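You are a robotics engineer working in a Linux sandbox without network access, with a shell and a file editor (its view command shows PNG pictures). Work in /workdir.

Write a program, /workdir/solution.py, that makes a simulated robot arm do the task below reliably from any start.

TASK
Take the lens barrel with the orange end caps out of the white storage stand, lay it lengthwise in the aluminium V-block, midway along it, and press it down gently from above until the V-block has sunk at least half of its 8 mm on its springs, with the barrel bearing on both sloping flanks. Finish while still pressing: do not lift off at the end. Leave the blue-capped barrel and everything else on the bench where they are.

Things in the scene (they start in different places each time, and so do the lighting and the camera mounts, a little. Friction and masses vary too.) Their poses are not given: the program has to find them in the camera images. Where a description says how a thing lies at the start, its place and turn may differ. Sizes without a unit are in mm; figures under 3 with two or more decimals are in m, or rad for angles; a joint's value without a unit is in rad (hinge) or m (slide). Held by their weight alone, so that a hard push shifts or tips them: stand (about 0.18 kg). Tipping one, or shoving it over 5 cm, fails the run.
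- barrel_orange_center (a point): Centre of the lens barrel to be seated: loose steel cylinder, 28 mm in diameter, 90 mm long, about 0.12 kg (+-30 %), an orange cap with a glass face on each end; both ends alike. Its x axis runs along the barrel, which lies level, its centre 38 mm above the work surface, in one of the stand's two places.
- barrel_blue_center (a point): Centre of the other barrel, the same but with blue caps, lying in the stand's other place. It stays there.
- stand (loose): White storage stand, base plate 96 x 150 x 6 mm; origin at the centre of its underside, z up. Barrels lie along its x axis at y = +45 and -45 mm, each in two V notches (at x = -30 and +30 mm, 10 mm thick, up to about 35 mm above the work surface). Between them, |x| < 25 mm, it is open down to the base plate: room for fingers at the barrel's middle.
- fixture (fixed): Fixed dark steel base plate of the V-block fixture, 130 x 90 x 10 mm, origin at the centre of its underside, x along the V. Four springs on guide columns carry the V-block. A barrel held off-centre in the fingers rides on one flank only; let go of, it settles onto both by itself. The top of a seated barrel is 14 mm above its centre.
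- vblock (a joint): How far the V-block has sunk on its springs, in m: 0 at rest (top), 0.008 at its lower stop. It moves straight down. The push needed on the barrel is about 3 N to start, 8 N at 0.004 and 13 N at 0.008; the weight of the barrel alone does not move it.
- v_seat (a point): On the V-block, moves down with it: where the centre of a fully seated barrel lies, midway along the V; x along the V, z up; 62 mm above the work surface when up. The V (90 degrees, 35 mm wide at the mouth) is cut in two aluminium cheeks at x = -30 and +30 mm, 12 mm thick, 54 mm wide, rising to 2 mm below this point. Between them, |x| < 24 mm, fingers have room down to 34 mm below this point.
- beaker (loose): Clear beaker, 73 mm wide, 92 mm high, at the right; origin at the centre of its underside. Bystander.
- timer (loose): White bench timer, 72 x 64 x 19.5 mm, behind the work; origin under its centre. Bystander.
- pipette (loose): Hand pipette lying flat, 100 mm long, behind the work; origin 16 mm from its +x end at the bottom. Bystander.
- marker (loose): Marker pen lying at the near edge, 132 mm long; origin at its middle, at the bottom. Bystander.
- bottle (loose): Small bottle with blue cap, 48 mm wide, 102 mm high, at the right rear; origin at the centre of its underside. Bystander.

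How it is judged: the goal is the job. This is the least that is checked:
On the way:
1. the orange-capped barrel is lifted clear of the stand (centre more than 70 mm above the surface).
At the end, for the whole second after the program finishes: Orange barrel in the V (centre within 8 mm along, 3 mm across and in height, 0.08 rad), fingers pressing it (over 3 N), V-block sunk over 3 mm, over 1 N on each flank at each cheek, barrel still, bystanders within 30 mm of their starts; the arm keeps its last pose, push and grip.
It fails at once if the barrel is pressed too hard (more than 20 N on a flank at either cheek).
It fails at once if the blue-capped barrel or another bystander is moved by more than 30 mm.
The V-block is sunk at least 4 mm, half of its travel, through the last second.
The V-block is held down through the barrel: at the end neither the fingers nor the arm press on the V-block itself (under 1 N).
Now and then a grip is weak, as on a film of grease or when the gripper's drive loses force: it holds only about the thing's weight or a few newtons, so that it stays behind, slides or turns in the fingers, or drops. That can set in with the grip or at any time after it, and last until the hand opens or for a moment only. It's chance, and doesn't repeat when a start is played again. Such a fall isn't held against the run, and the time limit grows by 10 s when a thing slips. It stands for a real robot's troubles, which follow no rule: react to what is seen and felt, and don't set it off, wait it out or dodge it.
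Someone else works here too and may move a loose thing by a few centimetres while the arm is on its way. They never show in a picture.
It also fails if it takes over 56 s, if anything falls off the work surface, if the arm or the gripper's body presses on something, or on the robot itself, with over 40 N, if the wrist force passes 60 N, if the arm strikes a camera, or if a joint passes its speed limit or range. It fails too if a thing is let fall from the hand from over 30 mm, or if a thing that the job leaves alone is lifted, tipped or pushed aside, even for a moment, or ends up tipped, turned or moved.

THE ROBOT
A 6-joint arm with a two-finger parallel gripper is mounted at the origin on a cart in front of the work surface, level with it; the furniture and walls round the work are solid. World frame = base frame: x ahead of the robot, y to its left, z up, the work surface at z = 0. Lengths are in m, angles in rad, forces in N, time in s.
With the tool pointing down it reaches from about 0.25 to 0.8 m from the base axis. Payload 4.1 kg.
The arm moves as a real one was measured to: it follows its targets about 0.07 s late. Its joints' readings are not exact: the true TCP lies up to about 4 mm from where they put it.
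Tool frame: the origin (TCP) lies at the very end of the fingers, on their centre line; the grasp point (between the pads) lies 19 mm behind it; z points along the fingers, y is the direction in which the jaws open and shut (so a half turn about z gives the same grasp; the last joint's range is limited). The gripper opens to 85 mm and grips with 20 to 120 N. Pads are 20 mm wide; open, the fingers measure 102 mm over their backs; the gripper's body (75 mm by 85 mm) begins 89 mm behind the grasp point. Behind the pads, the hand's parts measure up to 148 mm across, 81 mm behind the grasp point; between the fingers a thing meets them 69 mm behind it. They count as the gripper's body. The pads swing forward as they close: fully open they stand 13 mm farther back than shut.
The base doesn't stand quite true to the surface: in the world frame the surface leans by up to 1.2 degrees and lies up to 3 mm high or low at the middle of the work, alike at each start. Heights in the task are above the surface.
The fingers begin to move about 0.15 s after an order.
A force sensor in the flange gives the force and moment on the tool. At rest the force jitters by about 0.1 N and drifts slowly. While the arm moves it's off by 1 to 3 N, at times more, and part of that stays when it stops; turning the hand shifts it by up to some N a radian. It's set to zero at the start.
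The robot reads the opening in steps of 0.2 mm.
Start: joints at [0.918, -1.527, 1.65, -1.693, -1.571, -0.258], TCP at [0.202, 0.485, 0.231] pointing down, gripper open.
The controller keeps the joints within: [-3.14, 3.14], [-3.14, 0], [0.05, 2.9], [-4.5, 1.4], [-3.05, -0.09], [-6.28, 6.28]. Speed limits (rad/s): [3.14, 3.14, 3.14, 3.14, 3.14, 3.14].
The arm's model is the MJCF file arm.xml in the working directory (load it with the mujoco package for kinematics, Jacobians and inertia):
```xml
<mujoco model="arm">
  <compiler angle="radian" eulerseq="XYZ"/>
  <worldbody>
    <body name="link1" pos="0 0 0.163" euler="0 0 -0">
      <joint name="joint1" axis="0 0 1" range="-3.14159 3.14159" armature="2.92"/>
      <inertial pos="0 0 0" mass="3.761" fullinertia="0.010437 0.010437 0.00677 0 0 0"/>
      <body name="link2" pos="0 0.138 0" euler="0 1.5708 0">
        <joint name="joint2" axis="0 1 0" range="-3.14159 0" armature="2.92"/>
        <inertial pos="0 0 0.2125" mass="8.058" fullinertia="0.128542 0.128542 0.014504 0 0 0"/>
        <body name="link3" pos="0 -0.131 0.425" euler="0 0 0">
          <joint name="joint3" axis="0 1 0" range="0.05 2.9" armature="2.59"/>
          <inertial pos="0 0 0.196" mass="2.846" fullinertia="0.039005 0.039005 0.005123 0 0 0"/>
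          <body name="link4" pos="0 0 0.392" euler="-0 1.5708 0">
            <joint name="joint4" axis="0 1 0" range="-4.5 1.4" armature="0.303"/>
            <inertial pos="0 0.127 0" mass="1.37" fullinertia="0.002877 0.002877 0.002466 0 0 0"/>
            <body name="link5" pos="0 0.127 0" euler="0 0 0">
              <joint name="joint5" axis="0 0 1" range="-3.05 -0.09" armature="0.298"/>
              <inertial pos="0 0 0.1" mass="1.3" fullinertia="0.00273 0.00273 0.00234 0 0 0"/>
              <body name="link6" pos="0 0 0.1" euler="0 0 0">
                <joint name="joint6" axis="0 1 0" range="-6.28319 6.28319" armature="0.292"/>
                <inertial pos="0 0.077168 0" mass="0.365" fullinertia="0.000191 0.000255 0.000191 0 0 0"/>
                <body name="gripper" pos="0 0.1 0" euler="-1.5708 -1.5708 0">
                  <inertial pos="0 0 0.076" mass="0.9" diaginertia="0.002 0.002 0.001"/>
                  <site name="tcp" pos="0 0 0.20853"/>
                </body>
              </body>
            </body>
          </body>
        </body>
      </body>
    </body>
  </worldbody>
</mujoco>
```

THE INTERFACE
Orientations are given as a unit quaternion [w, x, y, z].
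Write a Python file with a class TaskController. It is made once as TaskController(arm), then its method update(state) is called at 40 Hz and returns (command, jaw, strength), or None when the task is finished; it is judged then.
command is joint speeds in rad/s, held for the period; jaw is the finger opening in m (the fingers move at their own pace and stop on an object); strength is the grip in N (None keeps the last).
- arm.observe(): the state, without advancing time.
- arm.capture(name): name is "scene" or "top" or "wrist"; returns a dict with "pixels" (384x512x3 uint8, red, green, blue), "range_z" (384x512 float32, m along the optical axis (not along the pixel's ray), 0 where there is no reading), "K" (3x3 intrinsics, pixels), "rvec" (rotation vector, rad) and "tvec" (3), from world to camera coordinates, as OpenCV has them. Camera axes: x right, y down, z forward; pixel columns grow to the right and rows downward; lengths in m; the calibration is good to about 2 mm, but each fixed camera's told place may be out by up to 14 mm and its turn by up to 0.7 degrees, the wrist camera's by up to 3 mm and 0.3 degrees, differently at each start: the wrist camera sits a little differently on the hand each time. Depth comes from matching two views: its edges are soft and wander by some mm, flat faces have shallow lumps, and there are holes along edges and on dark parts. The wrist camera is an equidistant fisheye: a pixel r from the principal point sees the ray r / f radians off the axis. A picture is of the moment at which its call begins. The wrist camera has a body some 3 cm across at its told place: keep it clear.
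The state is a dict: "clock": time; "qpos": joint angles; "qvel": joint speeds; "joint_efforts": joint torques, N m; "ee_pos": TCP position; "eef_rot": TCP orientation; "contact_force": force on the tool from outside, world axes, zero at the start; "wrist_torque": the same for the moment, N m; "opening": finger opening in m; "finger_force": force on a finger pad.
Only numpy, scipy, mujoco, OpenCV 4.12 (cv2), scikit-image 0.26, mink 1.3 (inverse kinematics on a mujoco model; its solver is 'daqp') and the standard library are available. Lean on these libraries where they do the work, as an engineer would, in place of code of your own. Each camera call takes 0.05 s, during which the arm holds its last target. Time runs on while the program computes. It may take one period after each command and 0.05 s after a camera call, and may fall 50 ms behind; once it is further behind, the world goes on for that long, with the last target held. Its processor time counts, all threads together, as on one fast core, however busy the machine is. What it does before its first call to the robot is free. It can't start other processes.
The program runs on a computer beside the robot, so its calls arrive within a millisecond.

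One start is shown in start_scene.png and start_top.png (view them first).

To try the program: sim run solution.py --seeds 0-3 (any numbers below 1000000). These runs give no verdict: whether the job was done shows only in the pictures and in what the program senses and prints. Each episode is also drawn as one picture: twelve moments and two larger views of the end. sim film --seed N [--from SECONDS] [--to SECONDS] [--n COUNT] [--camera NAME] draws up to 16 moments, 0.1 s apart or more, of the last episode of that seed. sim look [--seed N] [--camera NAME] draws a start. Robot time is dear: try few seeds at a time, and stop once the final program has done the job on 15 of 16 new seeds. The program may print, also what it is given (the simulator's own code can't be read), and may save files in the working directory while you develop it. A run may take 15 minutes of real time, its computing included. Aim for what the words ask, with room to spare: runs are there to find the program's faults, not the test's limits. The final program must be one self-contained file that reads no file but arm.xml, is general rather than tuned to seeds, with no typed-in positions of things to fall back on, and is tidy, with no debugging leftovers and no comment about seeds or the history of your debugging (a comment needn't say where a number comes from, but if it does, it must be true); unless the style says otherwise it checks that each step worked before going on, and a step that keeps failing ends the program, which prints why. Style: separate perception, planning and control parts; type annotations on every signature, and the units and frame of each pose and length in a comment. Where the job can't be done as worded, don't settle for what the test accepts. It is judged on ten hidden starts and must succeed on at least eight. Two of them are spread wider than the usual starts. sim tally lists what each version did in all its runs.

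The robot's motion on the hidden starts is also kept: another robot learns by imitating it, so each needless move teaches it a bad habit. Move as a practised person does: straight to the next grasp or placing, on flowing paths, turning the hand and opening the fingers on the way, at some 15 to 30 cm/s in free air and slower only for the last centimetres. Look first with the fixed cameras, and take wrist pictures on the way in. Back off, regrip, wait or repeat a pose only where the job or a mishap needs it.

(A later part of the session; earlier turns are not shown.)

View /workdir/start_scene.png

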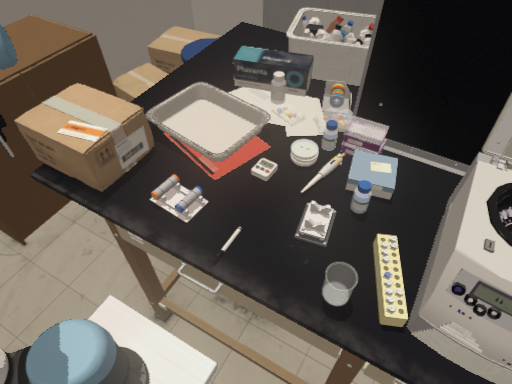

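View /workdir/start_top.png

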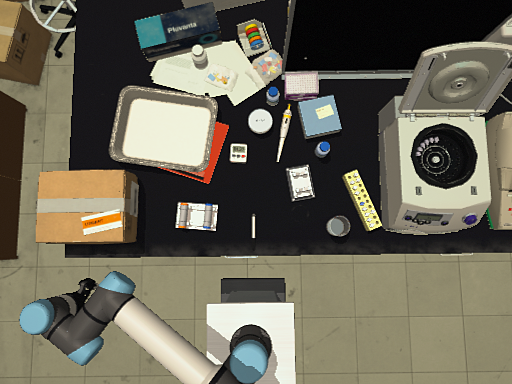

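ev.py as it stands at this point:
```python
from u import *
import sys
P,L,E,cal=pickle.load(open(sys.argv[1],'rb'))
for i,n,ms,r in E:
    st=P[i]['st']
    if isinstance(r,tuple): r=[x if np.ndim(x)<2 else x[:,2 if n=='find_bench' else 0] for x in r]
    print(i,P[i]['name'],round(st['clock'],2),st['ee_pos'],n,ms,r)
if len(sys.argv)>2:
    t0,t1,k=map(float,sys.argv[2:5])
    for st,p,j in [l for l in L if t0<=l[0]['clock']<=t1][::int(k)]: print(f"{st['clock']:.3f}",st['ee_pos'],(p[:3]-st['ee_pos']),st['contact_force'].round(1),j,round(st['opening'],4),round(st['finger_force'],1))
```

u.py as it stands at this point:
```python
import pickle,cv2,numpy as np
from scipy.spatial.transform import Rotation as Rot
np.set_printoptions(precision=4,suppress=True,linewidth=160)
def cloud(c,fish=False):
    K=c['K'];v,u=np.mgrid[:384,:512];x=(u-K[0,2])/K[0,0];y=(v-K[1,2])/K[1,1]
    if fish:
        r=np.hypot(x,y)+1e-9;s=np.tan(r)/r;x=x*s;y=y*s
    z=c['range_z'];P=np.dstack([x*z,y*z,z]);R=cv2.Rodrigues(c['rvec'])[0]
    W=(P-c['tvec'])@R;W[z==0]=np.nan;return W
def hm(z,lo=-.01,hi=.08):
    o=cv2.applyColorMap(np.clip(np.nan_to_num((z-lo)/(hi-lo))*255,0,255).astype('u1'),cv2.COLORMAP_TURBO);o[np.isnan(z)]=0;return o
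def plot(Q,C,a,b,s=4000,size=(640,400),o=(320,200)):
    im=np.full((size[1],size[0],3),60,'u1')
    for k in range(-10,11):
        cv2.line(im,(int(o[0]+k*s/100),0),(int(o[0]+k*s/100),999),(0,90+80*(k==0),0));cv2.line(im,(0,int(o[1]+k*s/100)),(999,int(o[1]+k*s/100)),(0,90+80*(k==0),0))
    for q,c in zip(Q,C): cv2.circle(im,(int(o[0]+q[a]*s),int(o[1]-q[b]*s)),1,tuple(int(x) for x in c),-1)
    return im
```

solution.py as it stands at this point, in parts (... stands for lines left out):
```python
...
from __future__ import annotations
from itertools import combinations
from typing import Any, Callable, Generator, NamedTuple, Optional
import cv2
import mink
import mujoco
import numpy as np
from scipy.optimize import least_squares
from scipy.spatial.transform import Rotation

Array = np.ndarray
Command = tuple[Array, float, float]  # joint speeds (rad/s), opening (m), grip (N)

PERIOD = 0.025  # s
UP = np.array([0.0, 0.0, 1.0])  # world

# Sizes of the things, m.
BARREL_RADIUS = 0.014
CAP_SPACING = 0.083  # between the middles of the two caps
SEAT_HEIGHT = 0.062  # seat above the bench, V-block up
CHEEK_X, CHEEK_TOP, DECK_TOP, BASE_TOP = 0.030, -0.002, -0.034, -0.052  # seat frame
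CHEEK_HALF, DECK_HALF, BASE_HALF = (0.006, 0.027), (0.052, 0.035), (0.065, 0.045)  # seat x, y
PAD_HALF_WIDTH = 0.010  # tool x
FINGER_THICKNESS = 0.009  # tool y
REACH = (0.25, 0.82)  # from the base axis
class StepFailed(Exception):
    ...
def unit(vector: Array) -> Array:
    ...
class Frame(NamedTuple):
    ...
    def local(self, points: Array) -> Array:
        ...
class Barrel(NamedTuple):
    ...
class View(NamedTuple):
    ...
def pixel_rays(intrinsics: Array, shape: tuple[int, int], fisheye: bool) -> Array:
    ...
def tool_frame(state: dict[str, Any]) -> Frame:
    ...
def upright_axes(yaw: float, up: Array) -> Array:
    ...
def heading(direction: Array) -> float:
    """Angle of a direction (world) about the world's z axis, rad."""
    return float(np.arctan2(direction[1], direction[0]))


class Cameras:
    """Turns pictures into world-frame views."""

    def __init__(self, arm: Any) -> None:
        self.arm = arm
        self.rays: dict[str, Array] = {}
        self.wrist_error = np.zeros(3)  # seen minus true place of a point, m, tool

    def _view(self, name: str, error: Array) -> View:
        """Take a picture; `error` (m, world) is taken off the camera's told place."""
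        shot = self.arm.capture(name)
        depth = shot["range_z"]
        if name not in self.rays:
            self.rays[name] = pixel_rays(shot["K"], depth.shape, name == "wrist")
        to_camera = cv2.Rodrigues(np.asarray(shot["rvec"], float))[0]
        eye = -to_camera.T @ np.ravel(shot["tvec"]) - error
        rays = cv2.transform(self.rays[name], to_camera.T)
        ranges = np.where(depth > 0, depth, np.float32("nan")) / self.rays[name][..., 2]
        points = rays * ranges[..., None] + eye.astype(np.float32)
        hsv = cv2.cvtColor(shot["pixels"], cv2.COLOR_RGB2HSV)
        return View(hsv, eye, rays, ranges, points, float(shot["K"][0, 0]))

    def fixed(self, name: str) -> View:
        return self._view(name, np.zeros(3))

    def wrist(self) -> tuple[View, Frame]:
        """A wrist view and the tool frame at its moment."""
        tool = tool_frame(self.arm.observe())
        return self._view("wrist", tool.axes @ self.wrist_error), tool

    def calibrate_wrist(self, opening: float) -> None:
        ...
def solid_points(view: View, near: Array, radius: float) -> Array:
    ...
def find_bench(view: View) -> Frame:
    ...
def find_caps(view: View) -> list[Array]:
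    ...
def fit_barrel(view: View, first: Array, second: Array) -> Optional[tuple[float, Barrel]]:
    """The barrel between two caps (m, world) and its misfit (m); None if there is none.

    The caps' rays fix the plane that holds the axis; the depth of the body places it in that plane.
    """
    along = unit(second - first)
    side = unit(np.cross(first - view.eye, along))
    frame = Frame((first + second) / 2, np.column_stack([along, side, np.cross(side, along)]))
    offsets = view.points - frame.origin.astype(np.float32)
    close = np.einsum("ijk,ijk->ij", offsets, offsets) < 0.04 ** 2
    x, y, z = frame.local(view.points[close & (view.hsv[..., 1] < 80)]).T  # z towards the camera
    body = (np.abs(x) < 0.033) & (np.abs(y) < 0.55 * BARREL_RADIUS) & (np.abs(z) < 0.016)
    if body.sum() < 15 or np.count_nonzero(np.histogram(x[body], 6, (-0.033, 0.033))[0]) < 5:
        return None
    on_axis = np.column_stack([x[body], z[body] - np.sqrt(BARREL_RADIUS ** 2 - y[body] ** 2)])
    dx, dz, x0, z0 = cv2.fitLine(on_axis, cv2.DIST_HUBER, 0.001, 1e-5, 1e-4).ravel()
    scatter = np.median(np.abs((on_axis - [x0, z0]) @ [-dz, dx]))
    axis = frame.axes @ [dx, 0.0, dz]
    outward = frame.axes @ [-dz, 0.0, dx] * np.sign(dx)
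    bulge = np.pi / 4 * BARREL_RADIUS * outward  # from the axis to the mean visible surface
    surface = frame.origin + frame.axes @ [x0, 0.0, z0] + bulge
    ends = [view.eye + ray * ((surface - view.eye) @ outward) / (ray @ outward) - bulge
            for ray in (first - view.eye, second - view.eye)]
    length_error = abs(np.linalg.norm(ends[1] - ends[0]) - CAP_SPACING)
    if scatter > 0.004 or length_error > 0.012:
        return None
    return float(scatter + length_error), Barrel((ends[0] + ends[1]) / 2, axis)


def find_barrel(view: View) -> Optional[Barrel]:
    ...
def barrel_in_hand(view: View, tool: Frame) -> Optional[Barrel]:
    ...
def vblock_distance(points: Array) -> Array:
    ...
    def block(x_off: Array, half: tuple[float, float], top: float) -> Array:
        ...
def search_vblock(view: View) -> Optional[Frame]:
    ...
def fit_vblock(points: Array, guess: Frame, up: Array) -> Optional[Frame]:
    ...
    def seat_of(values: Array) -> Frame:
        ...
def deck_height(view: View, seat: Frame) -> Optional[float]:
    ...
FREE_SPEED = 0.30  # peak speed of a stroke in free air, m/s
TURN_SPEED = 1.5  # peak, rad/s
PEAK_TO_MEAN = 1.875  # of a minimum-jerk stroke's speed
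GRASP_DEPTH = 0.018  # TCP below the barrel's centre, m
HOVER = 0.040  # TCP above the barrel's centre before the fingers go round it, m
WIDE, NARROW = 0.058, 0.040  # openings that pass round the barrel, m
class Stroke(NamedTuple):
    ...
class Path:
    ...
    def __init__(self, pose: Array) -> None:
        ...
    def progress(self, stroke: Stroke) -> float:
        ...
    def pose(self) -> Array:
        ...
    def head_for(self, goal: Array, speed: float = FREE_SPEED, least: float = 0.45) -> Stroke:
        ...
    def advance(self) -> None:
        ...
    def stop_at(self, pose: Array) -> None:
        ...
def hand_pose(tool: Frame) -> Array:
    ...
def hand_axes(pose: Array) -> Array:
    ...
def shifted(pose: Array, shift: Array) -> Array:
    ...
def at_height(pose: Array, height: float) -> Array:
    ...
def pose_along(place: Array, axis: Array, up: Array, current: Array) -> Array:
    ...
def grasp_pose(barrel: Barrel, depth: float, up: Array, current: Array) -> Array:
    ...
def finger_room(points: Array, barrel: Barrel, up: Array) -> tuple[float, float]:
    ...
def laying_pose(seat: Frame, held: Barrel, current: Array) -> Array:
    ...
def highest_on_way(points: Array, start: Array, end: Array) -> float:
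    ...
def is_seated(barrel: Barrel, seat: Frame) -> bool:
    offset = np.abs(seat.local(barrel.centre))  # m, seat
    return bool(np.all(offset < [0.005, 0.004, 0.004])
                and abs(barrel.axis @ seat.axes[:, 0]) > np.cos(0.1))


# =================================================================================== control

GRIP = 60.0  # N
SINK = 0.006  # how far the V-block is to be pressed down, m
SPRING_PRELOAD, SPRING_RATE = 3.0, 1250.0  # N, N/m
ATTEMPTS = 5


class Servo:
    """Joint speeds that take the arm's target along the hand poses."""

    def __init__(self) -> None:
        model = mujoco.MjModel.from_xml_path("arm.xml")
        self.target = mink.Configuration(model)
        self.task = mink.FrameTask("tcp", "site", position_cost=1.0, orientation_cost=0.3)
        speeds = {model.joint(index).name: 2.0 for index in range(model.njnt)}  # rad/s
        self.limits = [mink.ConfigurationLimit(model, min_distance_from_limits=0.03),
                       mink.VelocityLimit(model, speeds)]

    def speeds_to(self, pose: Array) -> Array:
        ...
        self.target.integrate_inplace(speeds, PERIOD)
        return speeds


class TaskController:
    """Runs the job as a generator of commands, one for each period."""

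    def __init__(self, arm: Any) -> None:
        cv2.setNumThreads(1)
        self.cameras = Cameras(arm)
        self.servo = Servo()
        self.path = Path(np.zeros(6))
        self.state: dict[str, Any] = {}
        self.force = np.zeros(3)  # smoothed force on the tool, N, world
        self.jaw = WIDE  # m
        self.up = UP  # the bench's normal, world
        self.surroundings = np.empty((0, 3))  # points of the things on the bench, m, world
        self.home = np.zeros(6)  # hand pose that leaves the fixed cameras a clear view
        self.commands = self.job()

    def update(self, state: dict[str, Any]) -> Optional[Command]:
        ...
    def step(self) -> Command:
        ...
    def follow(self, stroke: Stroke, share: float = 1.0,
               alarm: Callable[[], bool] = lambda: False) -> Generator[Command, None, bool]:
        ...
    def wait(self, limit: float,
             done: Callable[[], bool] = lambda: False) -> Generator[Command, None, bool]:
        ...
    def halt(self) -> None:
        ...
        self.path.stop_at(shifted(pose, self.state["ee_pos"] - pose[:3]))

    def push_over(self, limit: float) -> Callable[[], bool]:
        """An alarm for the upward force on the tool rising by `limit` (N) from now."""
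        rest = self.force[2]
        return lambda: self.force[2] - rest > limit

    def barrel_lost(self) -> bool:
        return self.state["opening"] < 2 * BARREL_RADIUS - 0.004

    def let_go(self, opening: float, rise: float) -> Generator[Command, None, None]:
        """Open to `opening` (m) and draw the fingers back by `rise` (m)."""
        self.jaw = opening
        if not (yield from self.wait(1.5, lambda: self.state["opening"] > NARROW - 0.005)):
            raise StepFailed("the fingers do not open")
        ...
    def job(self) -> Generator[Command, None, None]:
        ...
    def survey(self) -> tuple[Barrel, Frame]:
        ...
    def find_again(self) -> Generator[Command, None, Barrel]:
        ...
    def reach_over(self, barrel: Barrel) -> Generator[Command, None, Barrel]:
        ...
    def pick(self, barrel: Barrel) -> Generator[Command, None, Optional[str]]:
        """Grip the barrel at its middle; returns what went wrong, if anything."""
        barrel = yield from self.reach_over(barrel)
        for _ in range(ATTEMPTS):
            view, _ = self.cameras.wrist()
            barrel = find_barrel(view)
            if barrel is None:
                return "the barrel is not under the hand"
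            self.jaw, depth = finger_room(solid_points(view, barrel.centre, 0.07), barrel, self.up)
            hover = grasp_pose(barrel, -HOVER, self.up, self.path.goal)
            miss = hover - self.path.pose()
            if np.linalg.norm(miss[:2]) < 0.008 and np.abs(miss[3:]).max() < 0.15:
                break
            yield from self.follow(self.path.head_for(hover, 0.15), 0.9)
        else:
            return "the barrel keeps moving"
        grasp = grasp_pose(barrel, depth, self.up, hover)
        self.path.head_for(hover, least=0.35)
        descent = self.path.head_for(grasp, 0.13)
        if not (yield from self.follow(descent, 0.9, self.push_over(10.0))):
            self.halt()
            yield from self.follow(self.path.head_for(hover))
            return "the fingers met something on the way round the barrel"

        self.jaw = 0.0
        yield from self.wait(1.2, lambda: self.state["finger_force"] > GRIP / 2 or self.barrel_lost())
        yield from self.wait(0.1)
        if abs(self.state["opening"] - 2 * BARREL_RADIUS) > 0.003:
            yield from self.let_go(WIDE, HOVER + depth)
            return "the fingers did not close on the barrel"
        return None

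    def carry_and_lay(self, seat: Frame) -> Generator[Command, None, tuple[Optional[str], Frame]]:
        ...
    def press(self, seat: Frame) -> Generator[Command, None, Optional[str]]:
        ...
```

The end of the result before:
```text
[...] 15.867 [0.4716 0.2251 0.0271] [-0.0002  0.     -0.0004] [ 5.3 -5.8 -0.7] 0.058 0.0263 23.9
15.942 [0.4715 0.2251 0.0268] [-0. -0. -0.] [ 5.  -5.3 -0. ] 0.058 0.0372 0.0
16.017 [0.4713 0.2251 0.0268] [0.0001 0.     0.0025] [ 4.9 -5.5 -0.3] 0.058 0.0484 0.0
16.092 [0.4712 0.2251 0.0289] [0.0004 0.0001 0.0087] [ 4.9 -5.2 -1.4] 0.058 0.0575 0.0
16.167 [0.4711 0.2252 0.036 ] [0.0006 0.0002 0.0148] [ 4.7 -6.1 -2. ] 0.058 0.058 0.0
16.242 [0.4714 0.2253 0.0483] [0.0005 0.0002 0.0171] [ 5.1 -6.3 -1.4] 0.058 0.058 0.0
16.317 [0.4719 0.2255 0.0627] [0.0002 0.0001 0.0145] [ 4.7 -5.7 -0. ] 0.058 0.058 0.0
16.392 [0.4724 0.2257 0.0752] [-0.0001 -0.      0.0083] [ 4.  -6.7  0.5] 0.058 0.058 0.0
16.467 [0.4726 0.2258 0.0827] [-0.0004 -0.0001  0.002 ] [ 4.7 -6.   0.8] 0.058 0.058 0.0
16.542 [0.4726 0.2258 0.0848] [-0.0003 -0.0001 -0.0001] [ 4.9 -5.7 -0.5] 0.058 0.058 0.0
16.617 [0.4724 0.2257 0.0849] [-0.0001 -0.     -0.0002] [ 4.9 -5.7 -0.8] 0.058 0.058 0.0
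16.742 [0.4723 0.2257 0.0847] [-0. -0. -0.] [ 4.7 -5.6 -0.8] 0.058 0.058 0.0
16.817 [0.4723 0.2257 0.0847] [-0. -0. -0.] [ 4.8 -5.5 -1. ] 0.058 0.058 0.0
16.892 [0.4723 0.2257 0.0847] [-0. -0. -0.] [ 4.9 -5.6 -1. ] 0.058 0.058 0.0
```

```bash
cd /workdir; cat > ed.py <<'E'
def edit(*pairs):
    s=open('solution.py').read()
    for a,b in pairs:
        assert s.count(a)==1,(s.count(a),a)
        s=s.replace(a,b)
    open('solution.py','w').write(s)
E
python - <<'E'
from ed import edit
edit(("GRIP = 60.0  # N\n","GRIP = 40.0  # N\nFINGER_FLEX = 6.5e-5  # by how much the opening reads low under load, m/N\n"),
('''    def barrel_lost(self) -> bool:
        return self.state["opening"] < 2 * BARREL_RADIUS - 0.004
''','''    def pad_gap(self) -> float:
        """Distance between the pads, m."""
        return self.state["opening"] + FINGER_FLEX * self.state["finger_force"]

    def barrel_lost(self) -> bool:
        return self.pad_gap() < 2 * BARREL_RADIUS - 0.005
'''),
('abs(self.state["opening"] - 2 * BARREL_RADIUS) > 0.003','abs(self.pad_gap() - 2 * BARREL_RADIUS) > 0.004'),
("scatter > 0.004 or","scatter > 0.001 + 0.004 * np.linalg.norm(first - view.eye) or"),
('''        self.rays: dict[str, Array] = {}
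''','''        self.kinematics = mink.Configuration(model)
        self.rays: dict[str, Array] = {}
'''),
('''    def __init__(self, arm: Any) -> None:
        self.arm = arm
''','''    def __init__(self, arm: Any, model: mujoco.MjModel) -> None:
        self.arm = arm
'''),
('''    def _view(self, name: str, error: Array) -> View:
        """Take a picture; `error` (m, world) is taken off the camera's told place."""
''','''    def _view(self, name: str, correction: mink.SE3) -> View:
        """Take a picture; `correction` (m, world) moves the camera's told pose to the true one."""
'''),
('''        eye = -to_camera.T @ np.ravel(shot["tvec"]) - error
        rays = cv2.transform(self.rays[name], to_camera.T)
''','''        eye = correction.apply(-to_camera.T @ np.ravel(shot["tvec"]))
        rays = cv2.transform(self.rays[name], correction.rotation().as_matrix() @ to_camera.T)
'''),
("self._view(name, np.zeros(3))","self._view(name, mink.SE3.identity())"),
('''        tool = tool_frame(self.arm.observe())
        return self._view("wrist", tool.axes @ self.wrist_error), tool
''','''        state = self.arm.observe()
        told = self._tool_at(state["qpos"])
        true = self._tool_at(state["qpos"] + READING_LAG * state["qvel"])
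        correction = true @ mink.SE3.from_translation(-self.wrist_error) @ told.inverse()
        return self._view("wrist", correction), Frame(true.translation(), true.rotation().as_matrix())
'''),
('''    def fixed(self''','''    def _tool_at(self, joints: Array) -> mink.SE3:
        """The tool's pose (m, world) at the joint angles (rad)."""
        self.kinematics.update(joints)
        return self.kinematics.get_transform_frame_to_world("tcp", "site")

    def fixed(self'''),
("PERIOD = 0.025  # s\n","PERIOD = 0.025  # s\nREADING_LAG = 0.008  # of the joints' readings behind a picture, s\n"),
('''    def __init__(self) -> None:
        model = mujoco.MjModel.from_xml_path("arm.xml")
''','''    def __init__(self, model: mujoco.MjModel) -> None:
'''),
('''        self.cameras = Cameras(arm)
        self.servo = Servo()
''','''        model = mujoco.MjModel.from_xml_path("arm.xml")
        self.cameras = Cameras(arm, model)
        self.servo = Servo(model)
'''))
E
cat solution.py rec.txt > dev.py; sim run dev.py --seeds 0; python ev.py $(ls -t data/r*|head -1) 3.5 13 4
```

```text
seed 0: ran (11.78 s, 0.11 s of it while the program computed)
  peaks (forces smoothed over 0.04 s; joint_speed as a share of its limit): {'wrist_N': 9.65, 'joint_speed': 0.21}
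  printed:
    Done: the V-block is 6.9 mm down under 9.9 N.
    data/r14904_a5.pkl t= 10.4333 cal [-1.3  2.2  0. ]
seed 0 drawn, picture: /workdir/pics/film_4_0.png
1 run
1 top 0.05 [0.2019 0.4846 0.2312] find_barrel 6 [array([0.4807, 0.2279, 0.038 ]), array([-0.9154,  0.292 , -0.277 ])]
1 top 0.05 [0.2019 0.4846 0.2312] find_bench 0 [array([0.    , 0.    , 0.0235]), array([0.0256, 0.0126, 0.9996])]
1 top 0.05 [0.2019 0.4846 0.2312] search_vblock 139 [array([ 0.6014, -0.1094,  0.0715]), array([ 0.9911, -0.1309, -0.0237])]
2 wrist 1.43 [0.3383 0.3561 0.2312] find_bench 0 [array([0.   , 0.   , 0.017]), array([0.013 , 0.0091, 0.9999])]
2 wrist 1.43 [0.3383 0.3561 0.2312] find_barrel 20 [array([0.4694, 0.2241, 0.0461]), array([ 0.9674, -0.2531, -0.0058])]
3 wrist 2.48 [0.4693 0.2261 0.109 ] find_barrel 16 [array([0.4709, 0.2249, 0.0437]), array([-0.9708,  0.2395,  0.0137])]
3 wrist 2.48 [0.4693 0.2261 0.109 ] finger_room 0 [0.058, 0.018]
4 wrist 4.16 [0.4704 0.2246 0.0502] find_barrel 4 [array([0.4712, 0.2247, 0.0695]), array([-0.9707,  0.2401,  0.0094])]
4 wrist 4.16 [0.4704 0.2246 0.0502] barrel_in_hand 4 [array([ 0.0005,  0.    , -0.0179]), array([ 1.   ,  0.   , -0.002])]
5 wrist 5.61 [ 0.5585 -0.0015  0.1064] fit_vblock 16 [array([ 0.5986, -0.1131,  0.0715]), array([ 0.9968, -0.0788, -0.0122])]
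5 wrist 5.61 [ 0.5585 -0.0015  0.1064] find_barrel 8 [array([ 0.5603, -0.0036,  0.1243]), array([-0.9867,  0.161 ,  0.0203])]
5 wrist 5.61 [ 0.5585 -0.0015  0.1064] barrel_in_hand 8 [array([ 0.0007,  0.    , -0.0179]), array([ 1.    , -0.    , -0.0008])]
6 wrist 6.51 [ 0.5985 -0.1121  0.0869] fit_vblock 8 [array([ 0.5982, -0.1131,  0.0715]), array([ 0.9966, -0.081 , -0.0122])]
6 wrist 6.51 [ 0.5985 -0.1121  0.0869] find_barrel 4 [array([ 0.5993, -0.1122,  0.1045]), array([-0.9961,  0.0873,  0.0159])]
6 wrist 6.51 [ 0.5985 -0.1121  0.0869] barrel_in_hand 4 [array([ 0.0006,  0.    , -0.0179]), array([ 1.    , -0.    , -0.0002])]
7 wrist 8.08 [ 0.5979 -0.113   0.0855] find_barrel 8 [array([ 0.598 , -0.1121,  0.0718]), array([-0.9959,  0.0884,  0.0174])]
7 wrist 8.08 [ 0.5979 -0.113   0.0855] deck_height 4 -0.03299545879627704
8 wrist 10.43 [ 0.5984 -0.1122  0.0748] deck_height 4 -0.039865360534455635
3.508 [0.4707 0.2247 0.0257] [ 0. -0.  0.] [ 4.2 -5.7 -0. ] 0.0 0.0521 0.0
3.608 [0.4707 0.2247 0.0258] [-0.  0. -0.] [ 4.  -5.7 -0. ] 0.0 0.0372 0.0
3.708 [0.4709 0.2246 0.026 ] [-0.0002  0.     -0.0002] [ 1.9 -7.1  6.8] 0.0 0.025 40.9
3.808 [0.4709 0.2246 0.026 ] [-0.0001  0.     -0.0001] [ 2.3 -7.   4.9] 0.0 0.025 40.8
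3.908 [0.4707 0.2246 0.0264] [-0.      0.0001  0.0033] [ 4.6 -5.5 -2. ] 0.0 0.025 40.2
4.008 [0.4704 0.2246 0.0308] [0.0003 0.0001 0.0097] [ 4.6 -5.2 -2.7] 0.0 0.025 40.2
4.108 [0.4704 0.2246 0.0422] [0.0003 0.0001 0.0148] [ 5.1 -6.2 -2.1] 0.0 0.025 40.2
4.258 [0.4709 0.2248 0.0626] [-0.0002 -0.0002  0.0133] [ 5.4 -6.7 -3.9] 0.0 0.025 40.2
4.358 [0.4706 0.2244 0.0778] [ 0.0007 -0.0011  0.0145] [ 4.4 -5.8 -2.4] 0.0 0.025 40.2
4.458 [0.4715 0.2229 0.0937] [ 0.0012 -0.0033  0.0091] [ 5.2 -5.2 -1. ] 0.0 0.025 40.2
4.558 [0.4732 0.2188 0.1033] [ 0.0022 -0.0062  0.003 ] [ 4.7 -4.4 -1.4] 0.0 0.025 40.2
4.658 [0.476  0.2115 0.1064] [ 0.0035 -0.0094  0.0001] [ 4.4 -5.3 -1.2] 0.0 0.025 40.2
4.758 [0.4801 0.2005 0.1065] [ 0.0049 -0.0127 -0.    ] [ 4.4 -5.4 -1.6] 0.0 0.025 40.2
4.858 [0.4858 0.1856 0.1064] [ 0.0062 -0.0159  0.    ] [ 4.5 -5.6 -1.7] 0.0 0.025 40.2
4.958 [0.493  0.1671 0.1064] [ 0.0074 -0.0188  0.0001] [ 4.1 -5.  -1.1] 0.0 0.025 40.2
5.058 [0.5015 0.1453 0.1064] [ 0.0083 -0.0213  0.    ] [ 4.5 -5.8 -2. ] 0.0 0.025 40.2
5.158 [0.511  0.1209 0.1064] [ 0.009  -0.0231  0.0001] [ 2.9 -5.8 -2.8] 0.0 0.025 40.2
5.258 [0.5212 0.0944 0.1064] [ 0.0094 -0.0242  0.    ] [ 4.8 -6.  -0.7] 0.0 0.025 40.2
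5.358 [0.532  0.0668 0.1064] [ 0.0095 -0.0245  0.    ] [ 4.5 -4.9 -0.8] 0.0 0.025 40.2
5.458 [0.5428 0.0389 0.1064] [ 0.0093 -0.0241  0.    ] [ 3.7 -5.3 -1.1] 0.0 0.025 40.2
5.558 [0.5534 0.0117 0.1064] [ 0.0089 -0.0229  0.    ] [ 4.5 -5.2 -0.4] 0.0 0.025 40.2
5.708 [ 0.5649 -0.0186  0.1062] [ 0.0066 -0.0166  0.0002] [ 4.  -2.7 -0.8] 0.0 0.025 40.2
5.808 [ 0.5726 -0.0378  0.1063] [ 0.0071 -0.0186 -0.0005] [ 4.9 -4.7 -1. ] 0.0 0.025 40.2
5.908 [ 0.5805 -0.0586  0.1056] [ 0.0059 -0.0157 -0.0013] [ 5.  -5.8 -0.8] 0.0 0.025 40.2
6.008 [ 0.5871 -0.0762  0.104 ] [ 0.0045 -0.0125 -0.0021] [ 4.9 -4.6 -0.9] 0.0 0.025 40.2
6.108 [ 0.5921 -0.0902  0.1014] [ 0.0032 -0.0093 -0.0028] [ 4.7 -5.  -0.8] 0.0 0.025 40.2
6.208 [ 0.5956 -0.1004  0.098 ] [ 0.0019 -0.0061 -0.0032] [ 4.5 -5.9 -1. ] 0.0 0.025 40.2
6.308 [ 0.5976 -0.1071  0.0942] [ 0.0009 -0.0034 -0.0033] [ 4.  -5.2 -1. ] 0.0 0.025 40.2
6.408 [ 0.5984 -0.1107  0.0904] [ 0.0001 -0.0014 -0.003 ] [ 4.6 -5.2 -1. ] 0.0 0.025 40.2
6.508 [ 0.5985 -0.1121  0.0869] [-0.0001 -0.0004 -0.0023] [ 3.7 -5.2 -1. ] 0.0 0.025 40.2
6.658 [ 0.5983 -0.1126  0.0841] [-0.0002 -0.0002 -0.002 ] [ 5.  -4.3 -0.5] 0.0 0.025 40.2
6.758 [ 0.598  -0.1128  0.0816] [-0.0002 -0.0001 -0.0028] [ 4.1 -4.7 -0.7] 0.0 0.025 40.2
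6.858 [ 0.5978 -0.113   0.0782] [-0.0001 -0.0001 -0.0039] [ 4.5 -4.7 -0.5] 0.0 0.025 40.2
6.958 [ 0.5976 -0.113   0.0735] [-0.0001 -0.0001 -0.0049] [ 4.1 -5.2 -0.5] 0.0 0.025 40.2
7.058 [ 0.5975 -0.1131  0.0678] [-0.     -0.0001 -0.0051] [ 4.2 -4.8 -0.4] 0.0 0.025 40.2
7.158 [ 0.5974 -0.1131  0.062 ] [ 0.     -0.0001 -0.0043] [ 4.9 -4.4  0.1] 0.0 0.025 40.2
7.258 [ 0.5974 -0.1132  0.0572] [ 0.     -0.     -0.0027] [ 4.7 -4.7 -1.5] 0.0 0.025 40.2
7.358 [ 0.5973 -0.1132  0.0542] [ 0.0001 -0.0001 -0.0009] [ 4.7 -5.2 -1.1] 0.0 0.025 40.2
7.458 [ 0.5974 -0.113   0.0532] [-0.     -0.0002 -0.0001] [ 4.4 -2.9  2. ] 0.044 0.025 40.5
7.558 [ 0.5974 -0.113   0.0532] [-0.0001 -0.0003 -0.0001] [ 4.6 -2.9  2. ] 0.044 0.025 40.4
7.658 [ 0.5974 -0.1132  0.0532] [-0. -0.  0.] [ 5.1 -4.9 -0.1] 0.044 0.0384 0.0
7.758 [ 0.5973 -0.1132  0.0534] [ 0.0001 -0.      0.0031] [ 5.2 -4.7 -0.6] 0.044 0.0439 0.0
7.858 [ 0.5972 -0.1131  0.0576] [ 0.0003 -0.0001  0.0095] [ 5.3 -5.  -0.8] 0.044 0.0439 0.0
7.958 [ 0.5974 -0.113   0.0686] [0.0003 0.     0.0124] [ 4.  -4.9 -1. ] 0.044 0.0439 0.0
8.058 [ 0.5978 -0.113   0.0824] [0.0001 0.0001 0.0092] [ 4.8 -4.6 -0.6] 0.044 0.0439 0.0
8.208 [ 0.598  -0.1129  0.0929] [-0.0001  0.0001  0.0021] [ 3.8 -4.8 -0.3] 0.0 0.0439 0.0
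8.308 [ 0.5981 -0.1128  0.0951] [-0.      0.0003  0.0002] [ 4.2 -5.1 -0. ] 0.0 0.0417 0.0
8.408 [ 0.5981 -0.1124  0.0954] [0.0001 0.0004 0.0002] [ 4.1 -5.2 -0.4] 0.0 0.0268 0.0
8.508 [ 0.5983 -0.112   0.0957] [0.     0.0002 0.0001] [ 4.6 -4.7 -0.5] 0.0 0.0119 0.0
8.608 [ 0.5983 -0.1119  0.0958] [-0.  0.  0.] [ 4.5 -5.2 -0.5] 0.0 0.0002 0.0
8.708 [ 0.5983 -0.1118  0.0958] [-0.     -0.     -0.0001] [ 4.6 -5.3 -0.5] 0.0 0.0 0.0
8.808 [ 0.5983 -0.1118  0.0956] [-0.     -0.     -0.0004] [ 4.6 -5.1 -0.5] 0.0 0.0 0.0
8.908 [ 0.5983 -0.1118  0.0952] [-0.     -0.     -0.0007] [ 4.6 -5.2 -0.3] 0.0 0.0 0.0
9.008 [ 0.5983 -0.1119  0.0944] [-0.0001  0.     -0.0011] [ 4.2 -5.3  0.1] 0.0 0.0 0.0
9.108 [ 0.5983 -0.1119  0.0931] [-0.0001 -0.     -0.0014] [ 4.1 -5.5 -0.2] 0.0 0.0 0.0
9.208 [ 0.5983 -0.1119  0.0915] [-0.0001 -0.     -0.0017] [ 4.2 -5.5  0.1] 0.0 0.0 0.0
9.308 [ 0.5983 -0.1119  0.0894] [-0.     0.    -0.002] [ 4.6 -5.4  0.3] 0.0 0.0 0.0
9.408 [ 0.5982 -0.1119  0.0872] [-0.0001 -0.     -0.0022] [ 4.3 -5.   0.4] 0.0 0.0 0.0
9.508 [ 0.5982 -0.1119  0.0847] [-0.0001 -0.     -0.0022] [ 4.8 -5.  -0.3] 0.0 0.0 0.0
9.608 [ 0.5982 -0.1119  0.0823] [-0.     -0.     -0.0022] [ 4.9 -5.4  0.7] 0.0 0.0 0.0
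9.708 [ 0.5982 -0.112   0.0799] [-0.0001  0.     -0.0021] [ 3.3 -5.1  3.2] 0.0 0.0 1.6
9.808 [ 0.5982 -0.112   0.0779] [-0.0001  0.     -0.0011] [ 3.  -4.9  6. ] 0.0 0.0 2.8
9.908 [ 0.5982 -0.1121  0.0772] [-0.0001  0.     -0.0009] [ 2.6 -4.6  7.1] 0.0 0.0 3.2
10.008 [ 0.5983 -0.1121  0.0766] [-0.0002  0.0001 -0.0014] [ 2.1 -4.6  7.5] 0.0 0.0 3.5
10.108 [ 0.5984 -0.1121  0.0757] [-0.0002  0.0001 -0.0014] [ 1.9 -3.9  9. ] 0.0 0.0 4.1
10.208 [ 0.5984 -0.1122  0.0749] [-0.0002  0.0001 -0.0008] [ 1.9 -4.   9.2] 0.0 0.0 4.5
10.308 [ 0.5984 -0.1122  0.0748] [-0.0002  0.0001 -0.0007] [ 1.9 -4.3  9.3] 0.0 0.0 4.5
10.408 [ 0.5984 -0.1122  0.0748] [-0.0002  0.0001 -0.0007] [ 1.7 -4.1  9.5] 0.0 0.0 4.5
```

View /workdir/pics/film_4_0.png

```bash
cd /workdir; cat > pic.py <<'E'
from u import *
import sys
P,L,E,cal=pickle.load(open(sys.argv[1],'rb'))
I=[int(a) for a in sys.argv[2:]]
cv2.imwrite('pics/a.png',np.hstack([np.vstack([P[i]['pixels'][...,::-1],hm(cloud(P[i],P[i]['name']=='wrist')[...,2],-.01,.13)]) for i in I]))
E
python pic.py data/r14904_a5.pkl 5 7 8; python - <<'E'
from u import *
P,L,E,cal=pickle.load(open('data/r14904_a5.pkl','rb'))
for st,p,j in L[-45::2]: print(st['clock'],st['ee_pos'],st['contact_force'],st['wrist_torque'])
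E
```

View /workdir/pics/a.png

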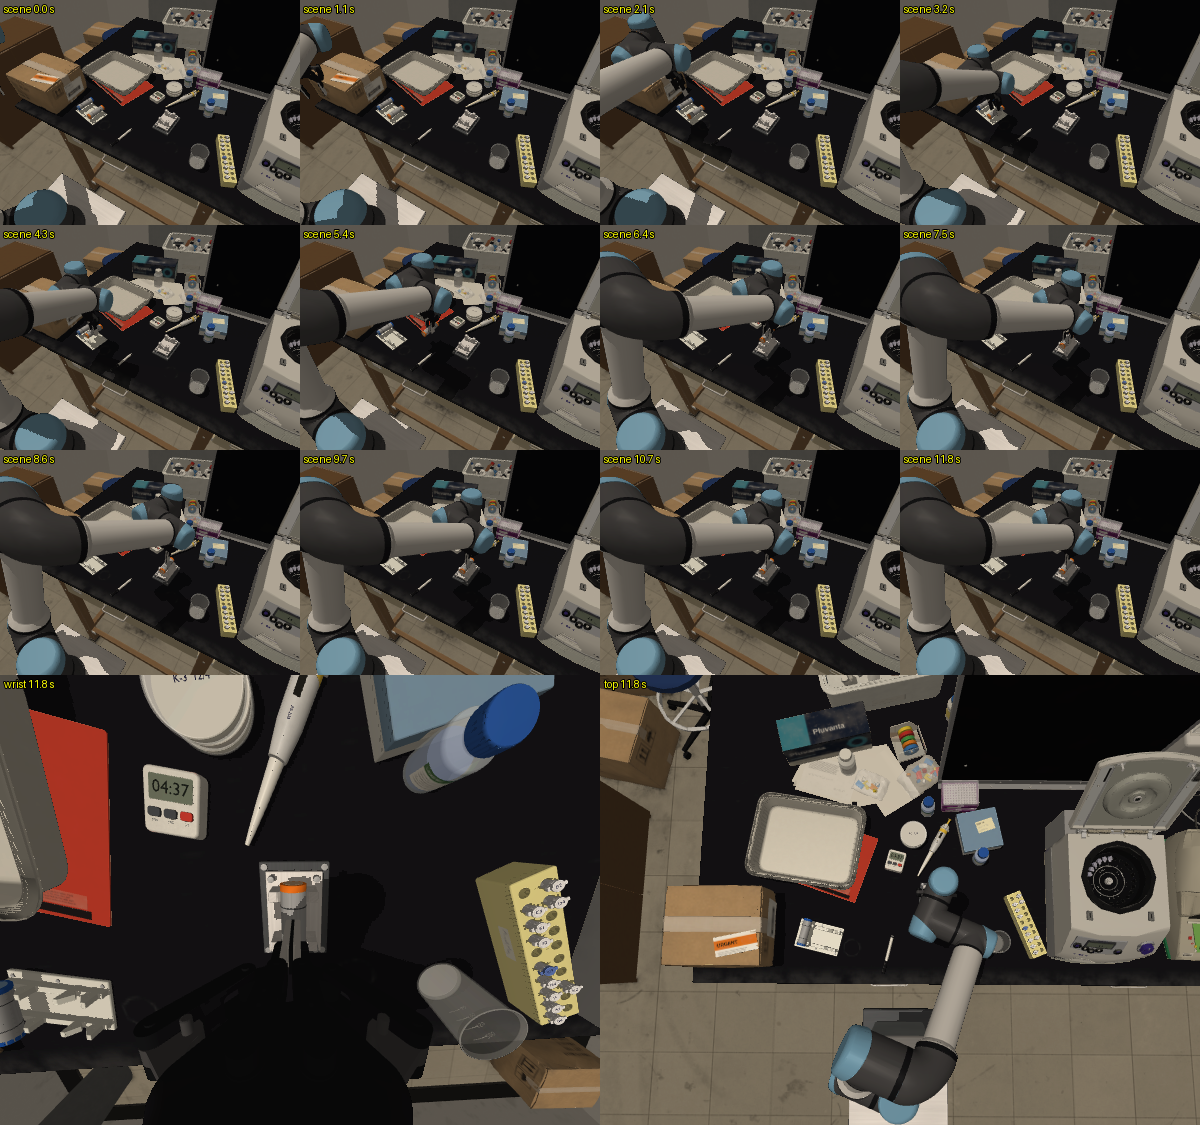

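```text
9.3333 [ 0.5983 -0.1119  0.0889] [ 4.9621 -4.7845  0.1905] [-0.1446 -0.1816 -0.0521]
9.3833 [ 0.5982 -0.1119  0.0878] [ 4.9748 -4.7418 -0.0644] [-0.1544 -0.1889 -0.0712]
9.4333 [ 0.5982 -0.1119  0.0866] [ 4.2861 -4.9924  0.1981] [-0.1664 -0.1561 -0.043 ]
9.4833 [ 0.5982 -0.1119  0.0854] [ 4.957  -5.2473  0.0177] [-0.1797 -0.199  -0.0506]
9.5333 [ 0.5982 -0.112   0.0841] [ 5.1362 -5.2105 -0.1698] [-0.1561 -0.1945 -0.0503]
9.5833 [ 0.5982 -0.1119  0.0829] [ 4.4229 -5.0673  0.3919] [-0.1639 -0.1691 -0.0487]
9.6333 [ 0.5982 -0.112   0.0816] [ 4.8038 -5.1439  0.2346] [-0.1514 -0.1622 -0.0445]
9.6833 [ 0.5981 -0.112   0.0804] [ 3.6798 -5.3888  3.4257] [-0.1032  0.1128 -0.0559]
9.7333 [ 0.5982 -0.112   0.0794] [ 3.45   -4.9379  3.9911] [-0.0627  0.2286 -0.0666]
9.7833 [ 0.5982 -0.112   0.0784] [ 2.8564 -4.9526  5.2557] [-0.0372  0.3594 -0.0769]
9.8333 [ 0.5982 -0.1121  0.0776] [ 3.2979 -4.6321  6.1695] [-0.0142  0.326  -0.0563]
9.8833 [ 0.5982 -0.1121  0.0772] [ 2.7424 -4.6773  6.5728] [ 0.0168  0.442  -0.062 ]
9.9333 [ 0.5982 -0.1121  0.0771] [ 2.3846 -4.4643  7.2292] [ 0.0267  0.4836 -0.0661]
9.9833 [ 0.5983 -0.1121  0.0768] [ 2.3227 -4.6162  7.484 ] [ 0.0276  0.526  -0.0658]
10.0333 [ 0.5983 -0.1121  0.0764] [ 2.0816 -4.1305  7.5093] [ 0.0452  0.5771 -0.056 ]
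10.0833 [ 0.5983 -0.1121  0.0759] [ 2.1804 -3.7974  8.3353] [ 0.0713  0.6155 -0.0659]
10.1333 [ 0.5984 -0.1122  0.0754] [ 2.5107 -3.8438  8.7449] [ 0.0771  0.667  -0.0578]
10.1833 [ 0.5984 -0.1121  0.0751] [ 2.226  -3.8919  9.096 ] [ 0.0944  0.6895 -0.0591]
10.2333 [ 0.5984 -0.1122  0.0749] [ 1.877  -4.0858  9.3334] [ 0.0817  0.7469 -0.0579]
10.2833 [ 0.5984 -0.1122  0.0748] [ 2.0663 -4.0408  9.4115] [ 0.0978  0.7636 -0.0694]
10.3333 [ 0.5984 -0.1122  0.0748] [ 1.8924 -4.1018  9.3593] [ 0.1079  0.7886 -0.0654]
10.3833 [ 0.5984 -0.1122  0.0748] [ 1.6776 -4.1632  9.5369] [ 0.1077  0.7981 -0.0662]
10.4333 [ 0.5984 -0.1122  0.0748] [ 1.8626 -4.2816  9.4186] [ 0.11    0.7967 -0.0574]
```

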